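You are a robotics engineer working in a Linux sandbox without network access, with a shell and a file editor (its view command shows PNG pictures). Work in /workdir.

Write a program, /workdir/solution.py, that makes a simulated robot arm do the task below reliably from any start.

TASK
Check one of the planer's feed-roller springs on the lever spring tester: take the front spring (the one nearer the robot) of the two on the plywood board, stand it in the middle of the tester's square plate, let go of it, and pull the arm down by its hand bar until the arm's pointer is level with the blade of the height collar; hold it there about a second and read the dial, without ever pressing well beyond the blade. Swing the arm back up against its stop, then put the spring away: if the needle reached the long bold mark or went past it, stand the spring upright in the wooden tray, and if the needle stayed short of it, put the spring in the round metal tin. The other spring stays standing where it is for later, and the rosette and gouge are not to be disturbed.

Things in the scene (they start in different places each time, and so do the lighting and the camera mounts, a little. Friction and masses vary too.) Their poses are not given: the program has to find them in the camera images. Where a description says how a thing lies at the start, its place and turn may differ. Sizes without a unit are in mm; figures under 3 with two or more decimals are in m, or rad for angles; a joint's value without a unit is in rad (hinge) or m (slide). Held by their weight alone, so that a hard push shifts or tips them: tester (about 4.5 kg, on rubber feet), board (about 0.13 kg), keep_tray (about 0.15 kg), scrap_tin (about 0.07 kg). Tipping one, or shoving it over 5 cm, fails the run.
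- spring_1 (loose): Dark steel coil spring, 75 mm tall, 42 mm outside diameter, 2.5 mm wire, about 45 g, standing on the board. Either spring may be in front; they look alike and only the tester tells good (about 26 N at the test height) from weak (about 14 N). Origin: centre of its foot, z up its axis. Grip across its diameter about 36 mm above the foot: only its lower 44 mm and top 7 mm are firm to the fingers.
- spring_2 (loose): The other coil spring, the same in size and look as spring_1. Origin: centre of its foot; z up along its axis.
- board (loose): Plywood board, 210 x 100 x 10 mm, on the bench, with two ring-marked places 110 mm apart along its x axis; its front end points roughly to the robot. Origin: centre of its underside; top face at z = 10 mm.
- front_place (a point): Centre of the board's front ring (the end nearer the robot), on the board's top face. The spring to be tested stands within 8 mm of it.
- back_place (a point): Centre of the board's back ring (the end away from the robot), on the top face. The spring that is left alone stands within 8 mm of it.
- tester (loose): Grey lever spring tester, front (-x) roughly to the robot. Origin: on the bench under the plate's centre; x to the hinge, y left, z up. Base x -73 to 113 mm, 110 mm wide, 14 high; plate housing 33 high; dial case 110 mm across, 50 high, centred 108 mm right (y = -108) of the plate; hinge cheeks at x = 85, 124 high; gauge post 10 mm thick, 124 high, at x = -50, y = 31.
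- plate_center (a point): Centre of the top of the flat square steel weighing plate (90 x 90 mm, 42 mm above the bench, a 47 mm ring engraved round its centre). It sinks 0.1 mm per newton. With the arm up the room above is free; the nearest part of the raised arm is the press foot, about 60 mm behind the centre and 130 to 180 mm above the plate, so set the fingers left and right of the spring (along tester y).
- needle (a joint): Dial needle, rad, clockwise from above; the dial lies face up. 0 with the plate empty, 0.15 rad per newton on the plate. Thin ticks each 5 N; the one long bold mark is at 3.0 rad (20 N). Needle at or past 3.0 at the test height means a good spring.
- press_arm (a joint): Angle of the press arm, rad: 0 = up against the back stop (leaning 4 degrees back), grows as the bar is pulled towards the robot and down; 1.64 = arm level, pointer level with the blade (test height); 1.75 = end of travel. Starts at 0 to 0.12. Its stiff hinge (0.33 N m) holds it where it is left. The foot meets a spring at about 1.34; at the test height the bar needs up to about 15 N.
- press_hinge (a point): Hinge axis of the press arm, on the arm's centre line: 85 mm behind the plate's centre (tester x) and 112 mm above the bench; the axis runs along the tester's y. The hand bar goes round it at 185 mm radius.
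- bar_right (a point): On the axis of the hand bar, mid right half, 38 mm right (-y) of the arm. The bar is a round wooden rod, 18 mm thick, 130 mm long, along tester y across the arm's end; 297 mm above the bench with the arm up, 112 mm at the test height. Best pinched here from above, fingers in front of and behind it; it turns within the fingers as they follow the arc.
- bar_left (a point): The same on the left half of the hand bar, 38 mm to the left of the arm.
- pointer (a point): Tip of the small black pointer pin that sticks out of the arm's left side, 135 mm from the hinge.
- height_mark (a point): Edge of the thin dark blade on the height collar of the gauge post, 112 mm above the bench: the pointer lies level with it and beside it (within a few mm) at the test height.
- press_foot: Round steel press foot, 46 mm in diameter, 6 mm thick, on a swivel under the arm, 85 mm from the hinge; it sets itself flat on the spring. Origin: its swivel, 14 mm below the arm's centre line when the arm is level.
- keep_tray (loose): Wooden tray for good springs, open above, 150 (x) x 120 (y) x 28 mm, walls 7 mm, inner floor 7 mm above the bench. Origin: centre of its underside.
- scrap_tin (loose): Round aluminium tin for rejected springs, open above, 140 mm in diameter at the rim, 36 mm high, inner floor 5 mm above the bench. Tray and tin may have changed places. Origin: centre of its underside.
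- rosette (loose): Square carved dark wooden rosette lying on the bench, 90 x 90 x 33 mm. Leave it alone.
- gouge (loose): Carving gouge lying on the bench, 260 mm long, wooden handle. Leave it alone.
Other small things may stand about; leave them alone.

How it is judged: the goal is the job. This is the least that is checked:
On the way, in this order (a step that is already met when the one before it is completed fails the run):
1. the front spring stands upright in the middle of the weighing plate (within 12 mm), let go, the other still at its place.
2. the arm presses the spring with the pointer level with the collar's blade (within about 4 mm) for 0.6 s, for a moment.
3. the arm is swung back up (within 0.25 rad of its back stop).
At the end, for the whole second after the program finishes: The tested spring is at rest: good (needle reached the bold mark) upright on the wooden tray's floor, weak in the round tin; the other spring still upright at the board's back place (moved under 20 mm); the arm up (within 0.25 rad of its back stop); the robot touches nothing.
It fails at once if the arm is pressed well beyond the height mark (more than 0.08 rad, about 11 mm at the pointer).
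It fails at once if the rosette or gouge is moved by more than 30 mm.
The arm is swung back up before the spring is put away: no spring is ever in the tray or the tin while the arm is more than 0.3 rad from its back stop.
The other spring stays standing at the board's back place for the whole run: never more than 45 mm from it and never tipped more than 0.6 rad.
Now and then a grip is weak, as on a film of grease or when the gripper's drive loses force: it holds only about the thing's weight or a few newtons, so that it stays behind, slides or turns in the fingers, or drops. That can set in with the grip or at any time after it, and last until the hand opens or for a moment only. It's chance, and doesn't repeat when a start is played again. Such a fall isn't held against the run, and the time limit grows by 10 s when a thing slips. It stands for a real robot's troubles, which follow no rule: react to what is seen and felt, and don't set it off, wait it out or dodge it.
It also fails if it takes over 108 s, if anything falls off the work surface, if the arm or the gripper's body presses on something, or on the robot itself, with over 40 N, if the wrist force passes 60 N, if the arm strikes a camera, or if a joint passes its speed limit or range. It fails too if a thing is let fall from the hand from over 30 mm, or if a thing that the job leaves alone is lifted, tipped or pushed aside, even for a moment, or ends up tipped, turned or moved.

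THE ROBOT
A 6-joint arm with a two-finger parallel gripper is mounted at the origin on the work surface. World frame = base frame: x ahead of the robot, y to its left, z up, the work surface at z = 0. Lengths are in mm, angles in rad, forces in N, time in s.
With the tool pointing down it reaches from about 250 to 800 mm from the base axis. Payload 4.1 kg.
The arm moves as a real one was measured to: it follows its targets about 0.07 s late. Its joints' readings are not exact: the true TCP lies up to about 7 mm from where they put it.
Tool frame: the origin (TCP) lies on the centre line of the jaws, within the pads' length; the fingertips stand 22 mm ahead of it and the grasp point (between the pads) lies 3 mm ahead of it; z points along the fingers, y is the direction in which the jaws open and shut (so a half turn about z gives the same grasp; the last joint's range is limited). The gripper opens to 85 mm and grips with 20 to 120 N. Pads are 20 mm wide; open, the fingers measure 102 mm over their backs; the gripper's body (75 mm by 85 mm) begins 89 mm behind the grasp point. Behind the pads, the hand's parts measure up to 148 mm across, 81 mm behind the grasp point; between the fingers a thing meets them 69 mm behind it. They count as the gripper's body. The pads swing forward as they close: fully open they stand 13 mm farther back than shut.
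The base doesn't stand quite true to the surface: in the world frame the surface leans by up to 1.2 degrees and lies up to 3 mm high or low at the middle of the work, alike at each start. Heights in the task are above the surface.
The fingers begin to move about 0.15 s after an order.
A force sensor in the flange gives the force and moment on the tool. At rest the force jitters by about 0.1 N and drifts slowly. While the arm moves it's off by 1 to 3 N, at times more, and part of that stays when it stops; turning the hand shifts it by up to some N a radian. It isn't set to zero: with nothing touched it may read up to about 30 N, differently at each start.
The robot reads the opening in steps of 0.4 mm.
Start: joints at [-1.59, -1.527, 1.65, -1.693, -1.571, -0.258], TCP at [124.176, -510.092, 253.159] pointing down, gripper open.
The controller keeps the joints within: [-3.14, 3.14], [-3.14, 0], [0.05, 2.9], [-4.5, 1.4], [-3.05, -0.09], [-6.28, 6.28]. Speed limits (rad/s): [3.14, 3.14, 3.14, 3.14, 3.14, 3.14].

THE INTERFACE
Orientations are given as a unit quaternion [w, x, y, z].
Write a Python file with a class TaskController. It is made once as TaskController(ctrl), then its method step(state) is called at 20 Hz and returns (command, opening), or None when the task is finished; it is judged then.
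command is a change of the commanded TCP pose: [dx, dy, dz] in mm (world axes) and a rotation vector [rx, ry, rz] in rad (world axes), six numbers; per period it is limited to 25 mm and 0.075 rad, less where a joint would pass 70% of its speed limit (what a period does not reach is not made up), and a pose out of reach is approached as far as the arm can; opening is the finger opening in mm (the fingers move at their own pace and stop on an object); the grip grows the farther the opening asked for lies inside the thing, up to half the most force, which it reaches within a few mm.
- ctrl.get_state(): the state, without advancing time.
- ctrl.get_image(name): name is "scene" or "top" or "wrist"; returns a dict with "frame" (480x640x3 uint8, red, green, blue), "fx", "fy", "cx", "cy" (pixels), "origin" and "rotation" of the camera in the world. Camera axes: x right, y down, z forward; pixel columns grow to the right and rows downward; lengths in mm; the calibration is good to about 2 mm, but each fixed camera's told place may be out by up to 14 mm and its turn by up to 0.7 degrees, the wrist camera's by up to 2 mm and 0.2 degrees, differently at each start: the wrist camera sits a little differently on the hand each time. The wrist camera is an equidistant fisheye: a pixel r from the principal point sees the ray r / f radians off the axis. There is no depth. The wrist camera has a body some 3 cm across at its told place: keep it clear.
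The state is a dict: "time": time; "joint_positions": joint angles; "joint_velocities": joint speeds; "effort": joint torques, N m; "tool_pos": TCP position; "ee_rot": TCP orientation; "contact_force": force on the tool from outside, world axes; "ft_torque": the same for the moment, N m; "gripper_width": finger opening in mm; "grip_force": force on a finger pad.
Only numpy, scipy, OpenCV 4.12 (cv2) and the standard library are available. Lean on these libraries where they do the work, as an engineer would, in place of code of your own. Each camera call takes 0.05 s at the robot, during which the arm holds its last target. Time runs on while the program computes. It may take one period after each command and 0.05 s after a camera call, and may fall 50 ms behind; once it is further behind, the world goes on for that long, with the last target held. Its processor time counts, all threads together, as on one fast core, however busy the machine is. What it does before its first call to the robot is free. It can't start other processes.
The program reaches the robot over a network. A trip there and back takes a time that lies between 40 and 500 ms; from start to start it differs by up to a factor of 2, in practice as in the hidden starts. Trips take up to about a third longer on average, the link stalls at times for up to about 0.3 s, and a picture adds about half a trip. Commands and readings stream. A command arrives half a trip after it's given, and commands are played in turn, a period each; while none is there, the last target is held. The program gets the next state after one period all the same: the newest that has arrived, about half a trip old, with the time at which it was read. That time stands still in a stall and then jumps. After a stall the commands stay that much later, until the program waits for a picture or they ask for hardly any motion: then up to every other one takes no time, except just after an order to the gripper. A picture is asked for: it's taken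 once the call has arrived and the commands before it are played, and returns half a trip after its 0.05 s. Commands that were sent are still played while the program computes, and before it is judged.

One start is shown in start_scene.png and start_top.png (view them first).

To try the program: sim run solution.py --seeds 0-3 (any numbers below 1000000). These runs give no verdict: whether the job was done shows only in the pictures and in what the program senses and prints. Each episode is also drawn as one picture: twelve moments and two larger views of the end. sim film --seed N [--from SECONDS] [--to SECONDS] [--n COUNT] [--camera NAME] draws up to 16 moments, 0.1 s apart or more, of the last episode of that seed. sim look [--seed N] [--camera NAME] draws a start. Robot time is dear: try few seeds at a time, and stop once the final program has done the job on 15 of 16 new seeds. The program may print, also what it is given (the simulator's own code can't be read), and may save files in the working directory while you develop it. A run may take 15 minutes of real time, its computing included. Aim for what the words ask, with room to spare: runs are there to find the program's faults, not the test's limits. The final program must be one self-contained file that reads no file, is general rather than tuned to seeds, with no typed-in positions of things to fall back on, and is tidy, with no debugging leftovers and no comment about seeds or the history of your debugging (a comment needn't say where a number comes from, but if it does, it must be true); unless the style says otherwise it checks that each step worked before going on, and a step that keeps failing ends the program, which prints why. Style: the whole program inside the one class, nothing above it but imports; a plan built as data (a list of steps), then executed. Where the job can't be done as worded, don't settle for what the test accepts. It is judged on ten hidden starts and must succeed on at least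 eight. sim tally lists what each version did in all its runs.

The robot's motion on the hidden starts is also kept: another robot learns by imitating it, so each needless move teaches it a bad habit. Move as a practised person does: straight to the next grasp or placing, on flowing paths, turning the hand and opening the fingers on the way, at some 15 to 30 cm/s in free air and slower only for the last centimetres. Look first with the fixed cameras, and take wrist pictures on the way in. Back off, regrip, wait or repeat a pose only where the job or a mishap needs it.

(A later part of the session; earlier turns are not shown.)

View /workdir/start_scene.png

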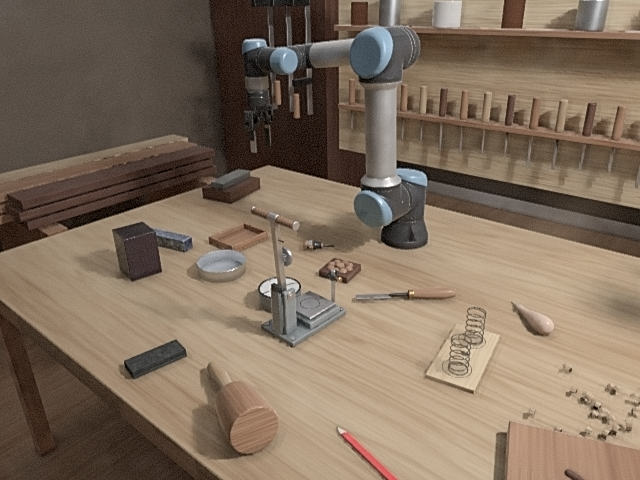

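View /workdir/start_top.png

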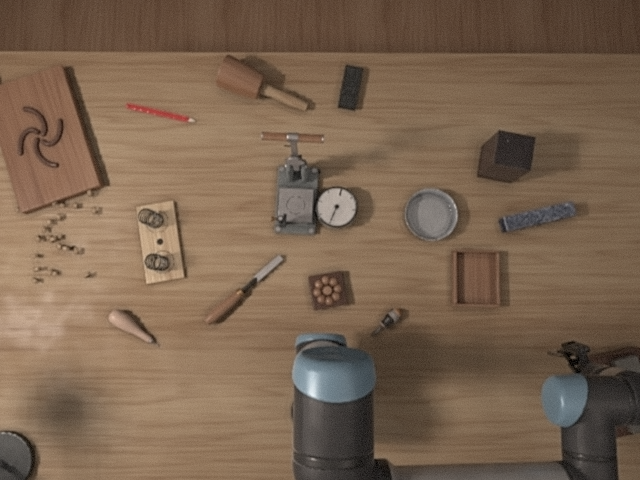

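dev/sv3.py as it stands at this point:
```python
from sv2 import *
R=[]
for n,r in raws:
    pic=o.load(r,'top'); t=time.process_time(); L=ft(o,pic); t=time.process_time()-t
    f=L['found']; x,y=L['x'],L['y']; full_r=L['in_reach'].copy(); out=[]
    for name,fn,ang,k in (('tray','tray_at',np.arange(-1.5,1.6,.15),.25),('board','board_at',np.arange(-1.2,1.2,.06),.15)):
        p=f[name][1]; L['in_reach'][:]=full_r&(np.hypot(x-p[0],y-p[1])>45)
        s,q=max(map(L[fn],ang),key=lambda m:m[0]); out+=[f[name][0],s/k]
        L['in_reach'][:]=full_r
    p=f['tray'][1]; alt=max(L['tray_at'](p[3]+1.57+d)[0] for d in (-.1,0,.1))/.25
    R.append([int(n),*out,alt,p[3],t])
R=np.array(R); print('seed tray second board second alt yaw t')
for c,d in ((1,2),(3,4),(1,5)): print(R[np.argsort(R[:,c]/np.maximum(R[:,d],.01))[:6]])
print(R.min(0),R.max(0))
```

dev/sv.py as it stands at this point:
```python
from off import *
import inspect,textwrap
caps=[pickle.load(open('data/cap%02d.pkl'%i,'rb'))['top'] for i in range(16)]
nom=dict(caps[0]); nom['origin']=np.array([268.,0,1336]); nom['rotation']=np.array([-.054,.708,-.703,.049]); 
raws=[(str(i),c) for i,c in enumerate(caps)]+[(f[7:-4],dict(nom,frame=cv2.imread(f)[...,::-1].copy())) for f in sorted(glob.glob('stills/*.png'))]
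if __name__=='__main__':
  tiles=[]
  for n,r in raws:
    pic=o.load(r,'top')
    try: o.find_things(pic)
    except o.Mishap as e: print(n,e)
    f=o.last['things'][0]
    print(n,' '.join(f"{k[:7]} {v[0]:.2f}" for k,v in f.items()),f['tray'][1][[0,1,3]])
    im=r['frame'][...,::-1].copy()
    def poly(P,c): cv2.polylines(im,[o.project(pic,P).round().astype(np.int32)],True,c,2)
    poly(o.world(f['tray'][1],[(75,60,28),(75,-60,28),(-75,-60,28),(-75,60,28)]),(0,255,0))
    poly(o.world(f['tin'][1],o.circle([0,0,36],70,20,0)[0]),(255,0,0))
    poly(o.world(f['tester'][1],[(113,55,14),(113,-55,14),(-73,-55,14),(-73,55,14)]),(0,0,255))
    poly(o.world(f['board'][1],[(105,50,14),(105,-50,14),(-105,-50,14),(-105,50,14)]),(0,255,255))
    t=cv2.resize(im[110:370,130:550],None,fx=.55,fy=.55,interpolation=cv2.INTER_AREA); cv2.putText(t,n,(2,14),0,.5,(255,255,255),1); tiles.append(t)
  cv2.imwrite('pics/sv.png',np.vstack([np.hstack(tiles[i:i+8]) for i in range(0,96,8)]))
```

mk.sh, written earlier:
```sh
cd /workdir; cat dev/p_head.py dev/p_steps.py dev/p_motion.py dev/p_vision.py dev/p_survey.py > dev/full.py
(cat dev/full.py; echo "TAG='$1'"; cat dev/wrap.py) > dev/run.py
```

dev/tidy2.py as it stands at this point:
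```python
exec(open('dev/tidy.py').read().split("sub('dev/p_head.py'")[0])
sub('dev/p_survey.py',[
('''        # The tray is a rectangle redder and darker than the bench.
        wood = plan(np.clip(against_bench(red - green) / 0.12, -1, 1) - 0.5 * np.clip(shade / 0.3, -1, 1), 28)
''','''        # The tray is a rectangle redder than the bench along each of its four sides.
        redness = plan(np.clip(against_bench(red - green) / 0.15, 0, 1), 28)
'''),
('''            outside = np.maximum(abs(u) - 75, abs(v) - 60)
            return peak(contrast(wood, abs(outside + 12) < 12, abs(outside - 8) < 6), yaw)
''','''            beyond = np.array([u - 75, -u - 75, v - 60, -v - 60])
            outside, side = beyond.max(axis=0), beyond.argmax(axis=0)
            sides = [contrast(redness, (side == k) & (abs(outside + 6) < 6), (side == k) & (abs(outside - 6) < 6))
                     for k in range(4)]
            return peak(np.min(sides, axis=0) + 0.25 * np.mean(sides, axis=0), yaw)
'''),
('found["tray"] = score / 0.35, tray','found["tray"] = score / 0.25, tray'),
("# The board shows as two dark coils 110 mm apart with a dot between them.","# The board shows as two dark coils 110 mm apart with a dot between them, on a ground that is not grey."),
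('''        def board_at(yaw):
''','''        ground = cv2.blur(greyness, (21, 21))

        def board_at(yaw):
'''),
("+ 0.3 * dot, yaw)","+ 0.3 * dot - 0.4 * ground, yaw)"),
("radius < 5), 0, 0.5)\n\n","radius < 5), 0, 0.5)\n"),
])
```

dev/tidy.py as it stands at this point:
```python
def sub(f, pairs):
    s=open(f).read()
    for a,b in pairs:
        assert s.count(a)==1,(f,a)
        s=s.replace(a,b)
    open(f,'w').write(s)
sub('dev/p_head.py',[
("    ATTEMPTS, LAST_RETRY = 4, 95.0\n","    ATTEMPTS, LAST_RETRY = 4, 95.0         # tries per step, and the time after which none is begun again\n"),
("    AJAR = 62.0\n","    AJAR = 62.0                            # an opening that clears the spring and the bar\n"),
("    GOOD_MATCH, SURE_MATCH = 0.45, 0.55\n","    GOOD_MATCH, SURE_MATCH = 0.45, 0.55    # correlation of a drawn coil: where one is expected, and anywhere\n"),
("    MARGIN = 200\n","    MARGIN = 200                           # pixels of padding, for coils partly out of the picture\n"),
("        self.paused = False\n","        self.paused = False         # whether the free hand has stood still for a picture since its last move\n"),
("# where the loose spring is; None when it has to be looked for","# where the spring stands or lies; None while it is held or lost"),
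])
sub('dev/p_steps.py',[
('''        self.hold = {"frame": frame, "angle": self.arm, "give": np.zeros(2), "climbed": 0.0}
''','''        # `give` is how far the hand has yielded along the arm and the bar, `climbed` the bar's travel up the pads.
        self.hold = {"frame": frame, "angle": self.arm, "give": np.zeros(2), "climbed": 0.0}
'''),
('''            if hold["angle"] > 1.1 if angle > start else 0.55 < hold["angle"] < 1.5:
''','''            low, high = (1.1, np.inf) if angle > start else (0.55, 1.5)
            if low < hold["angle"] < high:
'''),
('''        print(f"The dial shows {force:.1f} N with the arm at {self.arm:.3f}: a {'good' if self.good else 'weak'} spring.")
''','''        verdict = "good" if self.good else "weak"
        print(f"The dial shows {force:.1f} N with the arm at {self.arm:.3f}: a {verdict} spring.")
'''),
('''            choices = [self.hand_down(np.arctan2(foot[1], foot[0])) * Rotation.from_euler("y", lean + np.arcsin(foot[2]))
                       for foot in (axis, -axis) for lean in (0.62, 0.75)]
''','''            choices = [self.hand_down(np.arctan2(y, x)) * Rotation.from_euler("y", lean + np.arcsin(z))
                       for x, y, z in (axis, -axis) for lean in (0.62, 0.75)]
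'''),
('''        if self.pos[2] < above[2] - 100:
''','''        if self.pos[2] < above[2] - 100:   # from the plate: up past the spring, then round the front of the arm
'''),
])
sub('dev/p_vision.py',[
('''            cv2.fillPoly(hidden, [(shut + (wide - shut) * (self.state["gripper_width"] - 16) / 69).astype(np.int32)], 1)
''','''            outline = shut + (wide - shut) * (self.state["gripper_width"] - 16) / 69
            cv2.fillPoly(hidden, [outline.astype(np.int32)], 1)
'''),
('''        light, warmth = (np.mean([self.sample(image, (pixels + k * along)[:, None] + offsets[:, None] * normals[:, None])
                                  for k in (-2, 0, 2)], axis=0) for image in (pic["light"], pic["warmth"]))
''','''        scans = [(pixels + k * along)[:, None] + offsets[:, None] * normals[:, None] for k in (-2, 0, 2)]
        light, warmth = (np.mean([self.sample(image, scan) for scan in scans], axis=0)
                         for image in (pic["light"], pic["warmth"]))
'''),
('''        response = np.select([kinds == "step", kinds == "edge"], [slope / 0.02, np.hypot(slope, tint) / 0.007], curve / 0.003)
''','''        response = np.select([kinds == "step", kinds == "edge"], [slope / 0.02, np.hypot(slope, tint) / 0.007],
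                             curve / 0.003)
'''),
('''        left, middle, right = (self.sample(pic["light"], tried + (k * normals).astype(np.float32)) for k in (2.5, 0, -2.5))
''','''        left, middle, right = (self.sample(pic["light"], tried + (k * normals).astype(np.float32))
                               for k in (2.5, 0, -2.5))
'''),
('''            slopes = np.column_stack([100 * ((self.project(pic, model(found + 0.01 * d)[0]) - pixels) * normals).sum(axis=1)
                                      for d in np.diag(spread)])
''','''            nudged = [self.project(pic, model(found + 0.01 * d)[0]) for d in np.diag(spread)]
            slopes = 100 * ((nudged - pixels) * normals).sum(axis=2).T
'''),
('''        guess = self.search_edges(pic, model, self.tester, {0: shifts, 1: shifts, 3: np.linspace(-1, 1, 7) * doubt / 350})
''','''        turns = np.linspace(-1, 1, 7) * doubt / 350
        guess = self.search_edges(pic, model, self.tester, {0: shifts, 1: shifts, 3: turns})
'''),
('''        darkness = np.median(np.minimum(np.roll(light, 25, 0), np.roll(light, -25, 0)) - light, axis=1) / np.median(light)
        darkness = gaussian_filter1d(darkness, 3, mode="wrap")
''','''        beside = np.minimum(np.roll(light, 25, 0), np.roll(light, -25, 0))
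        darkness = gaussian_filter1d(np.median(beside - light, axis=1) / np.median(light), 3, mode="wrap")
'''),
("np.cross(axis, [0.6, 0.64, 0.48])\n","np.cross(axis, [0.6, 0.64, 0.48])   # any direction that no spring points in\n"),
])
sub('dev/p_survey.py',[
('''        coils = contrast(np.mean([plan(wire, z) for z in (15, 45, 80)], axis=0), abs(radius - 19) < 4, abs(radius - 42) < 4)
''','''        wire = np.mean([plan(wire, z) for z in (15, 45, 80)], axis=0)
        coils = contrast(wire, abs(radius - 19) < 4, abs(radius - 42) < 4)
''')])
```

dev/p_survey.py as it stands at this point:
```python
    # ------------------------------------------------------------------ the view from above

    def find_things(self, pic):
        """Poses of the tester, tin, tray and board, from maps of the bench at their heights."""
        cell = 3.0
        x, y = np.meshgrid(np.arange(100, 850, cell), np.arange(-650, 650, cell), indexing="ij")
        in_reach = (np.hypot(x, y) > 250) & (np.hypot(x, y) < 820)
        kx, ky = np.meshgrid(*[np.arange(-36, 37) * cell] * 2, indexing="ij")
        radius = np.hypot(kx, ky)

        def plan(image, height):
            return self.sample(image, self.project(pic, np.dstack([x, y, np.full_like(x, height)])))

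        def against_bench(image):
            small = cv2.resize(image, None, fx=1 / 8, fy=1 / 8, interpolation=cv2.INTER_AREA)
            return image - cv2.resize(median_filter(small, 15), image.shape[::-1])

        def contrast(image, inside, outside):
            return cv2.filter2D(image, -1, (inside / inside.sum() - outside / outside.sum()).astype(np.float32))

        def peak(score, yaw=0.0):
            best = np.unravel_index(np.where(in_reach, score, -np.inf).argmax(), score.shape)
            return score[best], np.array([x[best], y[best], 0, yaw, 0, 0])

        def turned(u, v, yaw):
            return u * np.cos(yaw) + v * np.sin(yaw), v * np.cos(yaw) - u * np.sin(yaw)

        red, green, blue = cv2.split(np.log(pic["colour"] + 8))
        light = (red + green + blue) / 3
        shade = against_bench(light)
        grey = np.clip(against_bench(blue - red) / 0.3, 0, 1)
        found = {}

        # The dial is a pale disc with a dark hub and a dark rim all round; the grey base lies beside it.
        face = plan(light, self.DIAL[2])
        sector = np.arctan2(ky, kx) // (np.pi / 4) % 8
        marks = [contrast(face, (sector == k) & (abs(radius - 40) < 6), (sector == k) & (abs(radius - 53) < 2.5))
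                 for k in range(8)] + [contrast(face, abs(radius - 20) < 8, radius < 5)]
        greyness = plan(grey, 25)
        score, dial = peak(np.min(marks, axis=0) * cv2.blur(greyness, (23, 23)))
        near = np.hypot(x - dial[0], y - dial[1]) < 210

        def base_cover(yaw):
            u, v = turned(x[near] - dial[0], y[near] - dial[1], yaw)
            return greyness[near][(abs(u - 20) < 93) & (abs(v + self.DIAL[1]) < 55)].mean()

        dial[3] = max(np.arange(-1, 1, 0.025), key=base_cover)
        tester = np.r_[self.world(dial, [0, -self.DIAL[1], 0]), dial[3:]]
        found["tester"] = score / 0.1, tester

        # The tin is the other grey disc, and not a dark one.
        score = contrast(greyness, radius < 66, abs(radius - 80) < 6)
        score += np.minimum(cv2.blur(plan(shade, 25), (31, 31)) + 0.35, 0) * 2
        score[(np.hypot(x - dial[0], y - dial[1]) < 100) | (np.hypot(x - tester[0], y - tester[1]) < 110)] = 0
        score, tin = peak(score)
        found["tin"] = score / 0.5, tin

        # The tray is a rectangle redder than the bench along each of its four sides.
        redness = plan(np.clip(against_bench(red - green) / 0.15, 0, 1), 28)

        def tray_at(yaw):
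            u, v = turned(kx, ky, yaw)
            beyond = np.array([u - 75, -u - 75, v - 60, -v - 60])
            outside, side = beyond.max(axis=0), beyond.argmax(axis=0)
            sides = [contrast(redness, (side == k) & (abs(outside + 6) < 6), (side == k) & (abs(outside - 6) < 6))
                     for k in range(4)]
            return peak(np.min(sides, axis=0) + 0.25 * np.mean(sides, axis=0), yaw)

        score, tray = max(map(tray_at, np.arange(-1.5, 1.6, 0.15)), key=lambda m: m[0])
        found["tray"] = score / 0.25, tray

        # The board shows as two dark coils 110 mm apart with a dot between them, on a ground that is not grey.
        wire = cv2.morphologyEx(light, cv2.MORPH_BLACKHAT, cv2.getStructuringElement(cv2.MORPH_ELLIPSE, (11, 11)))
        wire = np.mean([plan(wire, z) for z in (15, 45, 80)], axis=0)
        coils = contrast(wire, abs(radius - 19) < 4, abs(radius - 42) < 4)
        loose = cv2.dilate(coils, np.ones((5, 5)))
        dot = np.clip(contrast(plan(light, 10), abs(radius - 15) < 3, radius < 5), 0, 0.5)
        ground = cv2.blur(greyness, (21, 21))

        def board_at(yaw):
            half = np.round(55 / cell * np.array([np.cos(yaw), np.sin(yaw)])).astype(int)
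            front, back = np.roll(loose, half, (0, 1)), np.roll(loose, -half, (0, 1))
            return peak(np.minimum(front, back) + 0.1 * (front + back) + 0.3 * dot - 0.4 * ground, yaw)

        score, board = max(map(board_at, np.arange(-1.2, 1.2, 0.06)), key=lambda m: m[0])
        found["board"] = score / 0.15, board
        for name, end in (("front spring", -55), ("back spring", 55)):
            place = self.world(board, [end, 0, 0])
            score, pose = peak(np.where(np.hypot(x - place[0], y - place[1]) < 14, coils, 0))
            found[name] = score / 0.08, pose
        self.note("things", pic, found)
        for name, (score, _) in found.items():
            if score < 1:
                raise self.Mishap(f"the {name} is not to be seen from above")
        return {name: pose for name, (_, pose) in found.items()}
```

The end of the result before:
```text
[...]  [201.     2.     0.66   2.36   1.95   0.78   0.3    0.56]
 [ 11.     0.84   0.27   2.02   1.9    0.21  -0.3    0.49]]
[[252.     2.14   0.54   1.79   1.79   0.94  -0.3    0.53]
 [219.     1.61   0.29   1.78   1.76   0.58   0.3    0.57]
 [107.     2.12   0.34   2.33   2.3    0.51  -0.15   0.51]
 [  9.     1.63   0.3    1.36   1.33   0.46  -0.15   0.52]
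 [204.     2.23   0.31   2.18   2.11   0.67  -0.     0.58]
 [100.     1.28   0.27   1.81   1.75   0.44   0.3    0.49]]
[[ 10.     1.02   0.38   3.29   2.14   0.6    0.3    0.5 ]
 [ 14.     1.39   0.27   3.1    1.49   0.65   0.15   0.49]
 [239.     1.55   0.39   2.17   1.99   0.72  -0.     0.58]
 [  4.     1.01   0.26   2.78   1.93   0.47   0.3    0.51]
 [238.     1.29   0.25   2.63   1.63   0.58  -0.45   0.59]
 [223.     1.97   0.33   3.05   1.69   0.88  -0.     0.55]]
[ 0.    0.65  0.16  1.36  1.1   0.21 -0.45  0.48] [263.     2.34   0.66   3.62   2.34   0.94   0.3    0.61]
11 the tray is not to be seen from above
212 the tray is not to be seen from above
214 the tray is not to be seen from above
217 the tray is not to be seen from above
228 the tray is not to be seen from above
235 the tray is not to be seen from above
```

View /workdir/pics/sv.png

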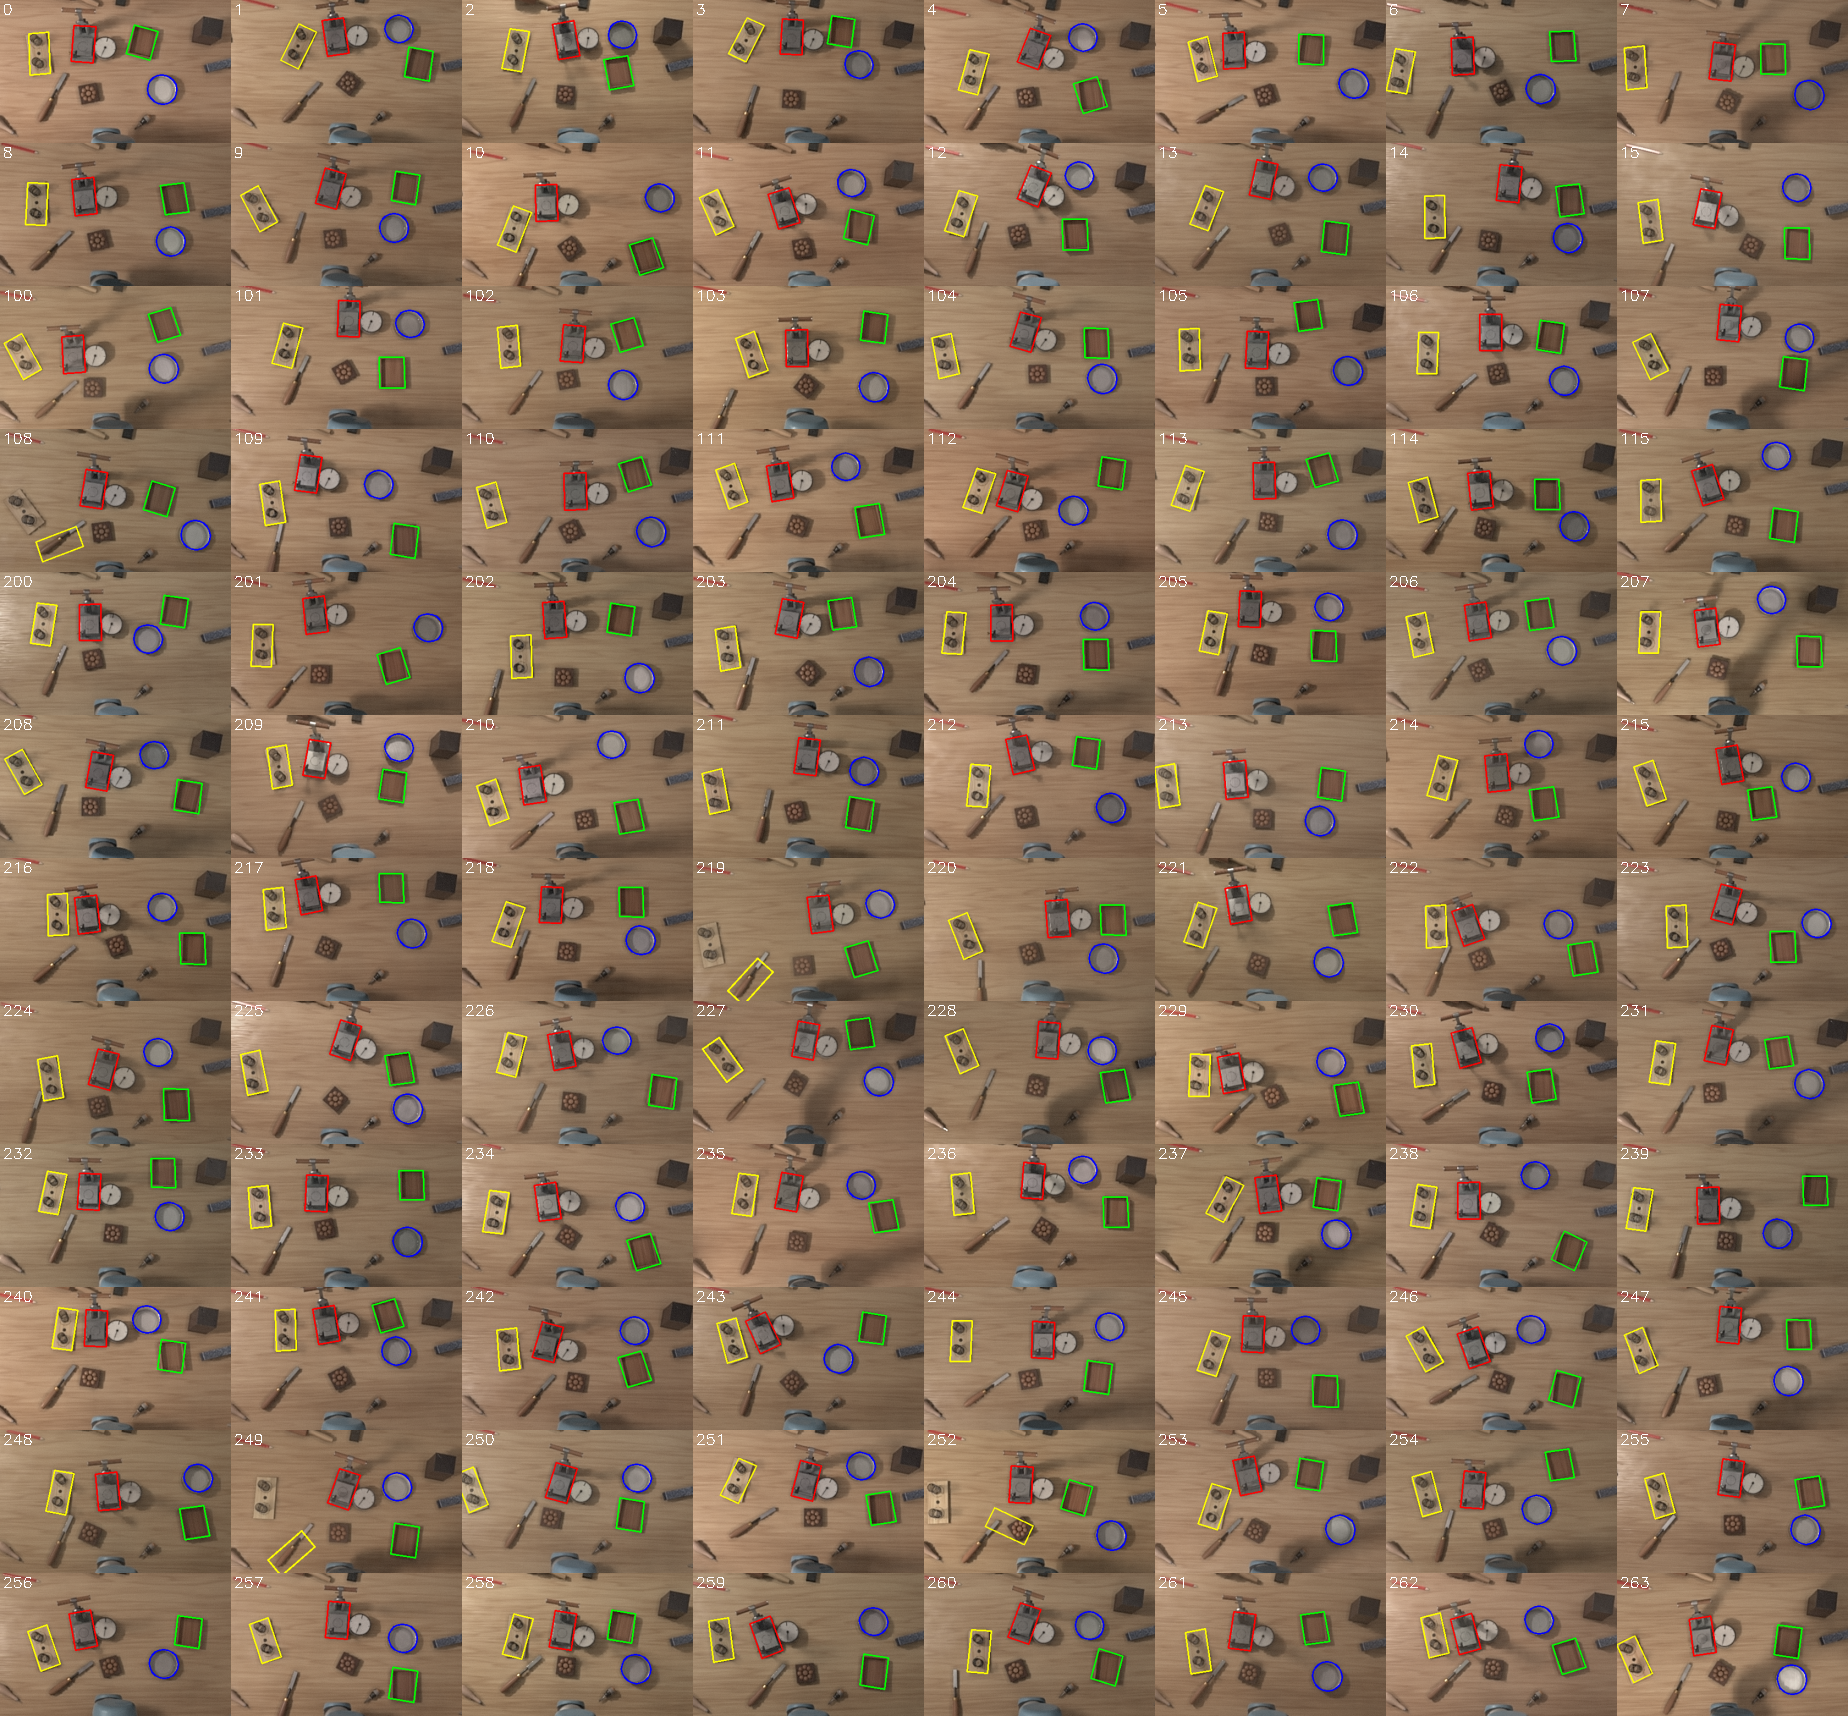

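```bash
cd /workdir; cat > dev/tidy3.py <<'E'
exec(open('dev/tidy.py').read().split("sub('dev/p_head.py'")[0])
sub('dev/p_survey.py',[
('found["tray"] = score / 0.25, tray','found["tray"] = score / 0.1, tray'),
("# The board shows as two dark coils 110 mm apart with a dot between them, on a ground that is not grey.","# The board is a rectangle yellower than the bench, with a dot between two dark coils 110 mm apart."),
("        ground = cv2.blur(greyness, (21, 21))\n","        yellowness = plan(np.clip(against_bench(2 * green - red - blue) / 0.08, -1, 1), 10)\n"),
('''            return peak(np.minimum(front, back) + 0.1 * (front + back) + 0.3 * dot - 0.4 * ground, yaw)
''','''            u, v = turned(kx, ky, yaw)
            inside = (abs(u) < 105) & (abs(v) < 50)
            plywood = cv2.filter2D(yellowness, -1, (inside / inside.sum()).astype(np.float32))
            return peak(np.minimum(front, back) + 0.1 * (front + back) + 0.3 * dot + 0.5 * plywood, yaw)
'''),
])
E
python dev/tidy3.py; sh dev/mk.sh g; sed -i 's/0.15),.25)/0.15),.1)/; s/,.15),.25)/,.15),.1)/; s#))/.25#))/.1#' dev/sv3.py; python dev/sv3.py; python dev/sv.py > /tmp/sv.txt; grep -i not /tmp/sv.txt; awk '{print $3,$5,$7,$9,$12,$15}' /tmp/sv.txt | python -c "
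import sys,numpy as np; a=np.loadtxt(sys.stdin); print(a.min(0),a.max(0))"
```

View /workdir/pics/sv.png

```text
seed tray second board second alt yaw t
[[ 10.     2.55   0.96   6.36   3.21   1.49   0.3    0.78]
 [109.     2.82   0.94   3.83   2.19   1.01  -0.15   0.77]
 [111.     3.61   1.2    4.68   2.38   1.57   0.15   0.78]
 [262.     2.74   0.91   4.42   2.77   1.18   0.3    0.78]
 [201.     5.01   1.64   2.93   1.5    1.96   0.3    0.84]
 [ 11.     2.1    0.68   5.29   3.51   0.53  -0.3    0.78]]
[[211.     5.55   1.16   1.27   1.23   2.12  -0.15   0.81]
 [108.     3.36   0.69   1.8    1.62   0.81  -0.3    0.77]
 [242.     3.94   0.75   3.11   2.77   1.54   0.3    0.84]
 [233.     4.88   0.78   2.14   1.84   1.33  -0.     0.84]
 [252.     5.36   1.34   2.46   2.04   2.36  -0.3    0.82]
 [263.     4.49   0.81   2.48   1.97   0.91  -0.15   0.79]]
[[ 10.     2.55   0.96   6.36   3.21   1.49   0.3    0.78]
 [ 14.     3.47   0.68   4.39   1.96   1.63   0.15   0.82]
 [239.     3.88   0.98   2.69   1.77   1.8   -0.     0.82]
 [  4.     2.52   0.64   5.68   3.07   1.16   0.3    0.77]
 [238.     3.22   0.63   3.75   2.07   1.45  -0.45   0.8 ]
 [223.     4.92   0.83   4.29   2.13   2.2   -0.     0.85]]
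[ 0.    1.62  0.41  1.27  1.23  0.53 -0.45  0.72] [263.     5.86   1.64   6.43   3.51   2.36   0.3    0.86]
211 the front spring is not to be seen from above
Traceback (most recent call last):
  File "<string>", line 2, in <module>
    import sys,numpy as np; a=np.loadtxt(sys.stdin); print(a.min(0),a.max(0))
                              ~~~~~~~~~~^^^^^^^^^^^
ValueError: the number of columns changed from 6 to 4 at row 44; use `usecols` to select a subset and avoid this error
```

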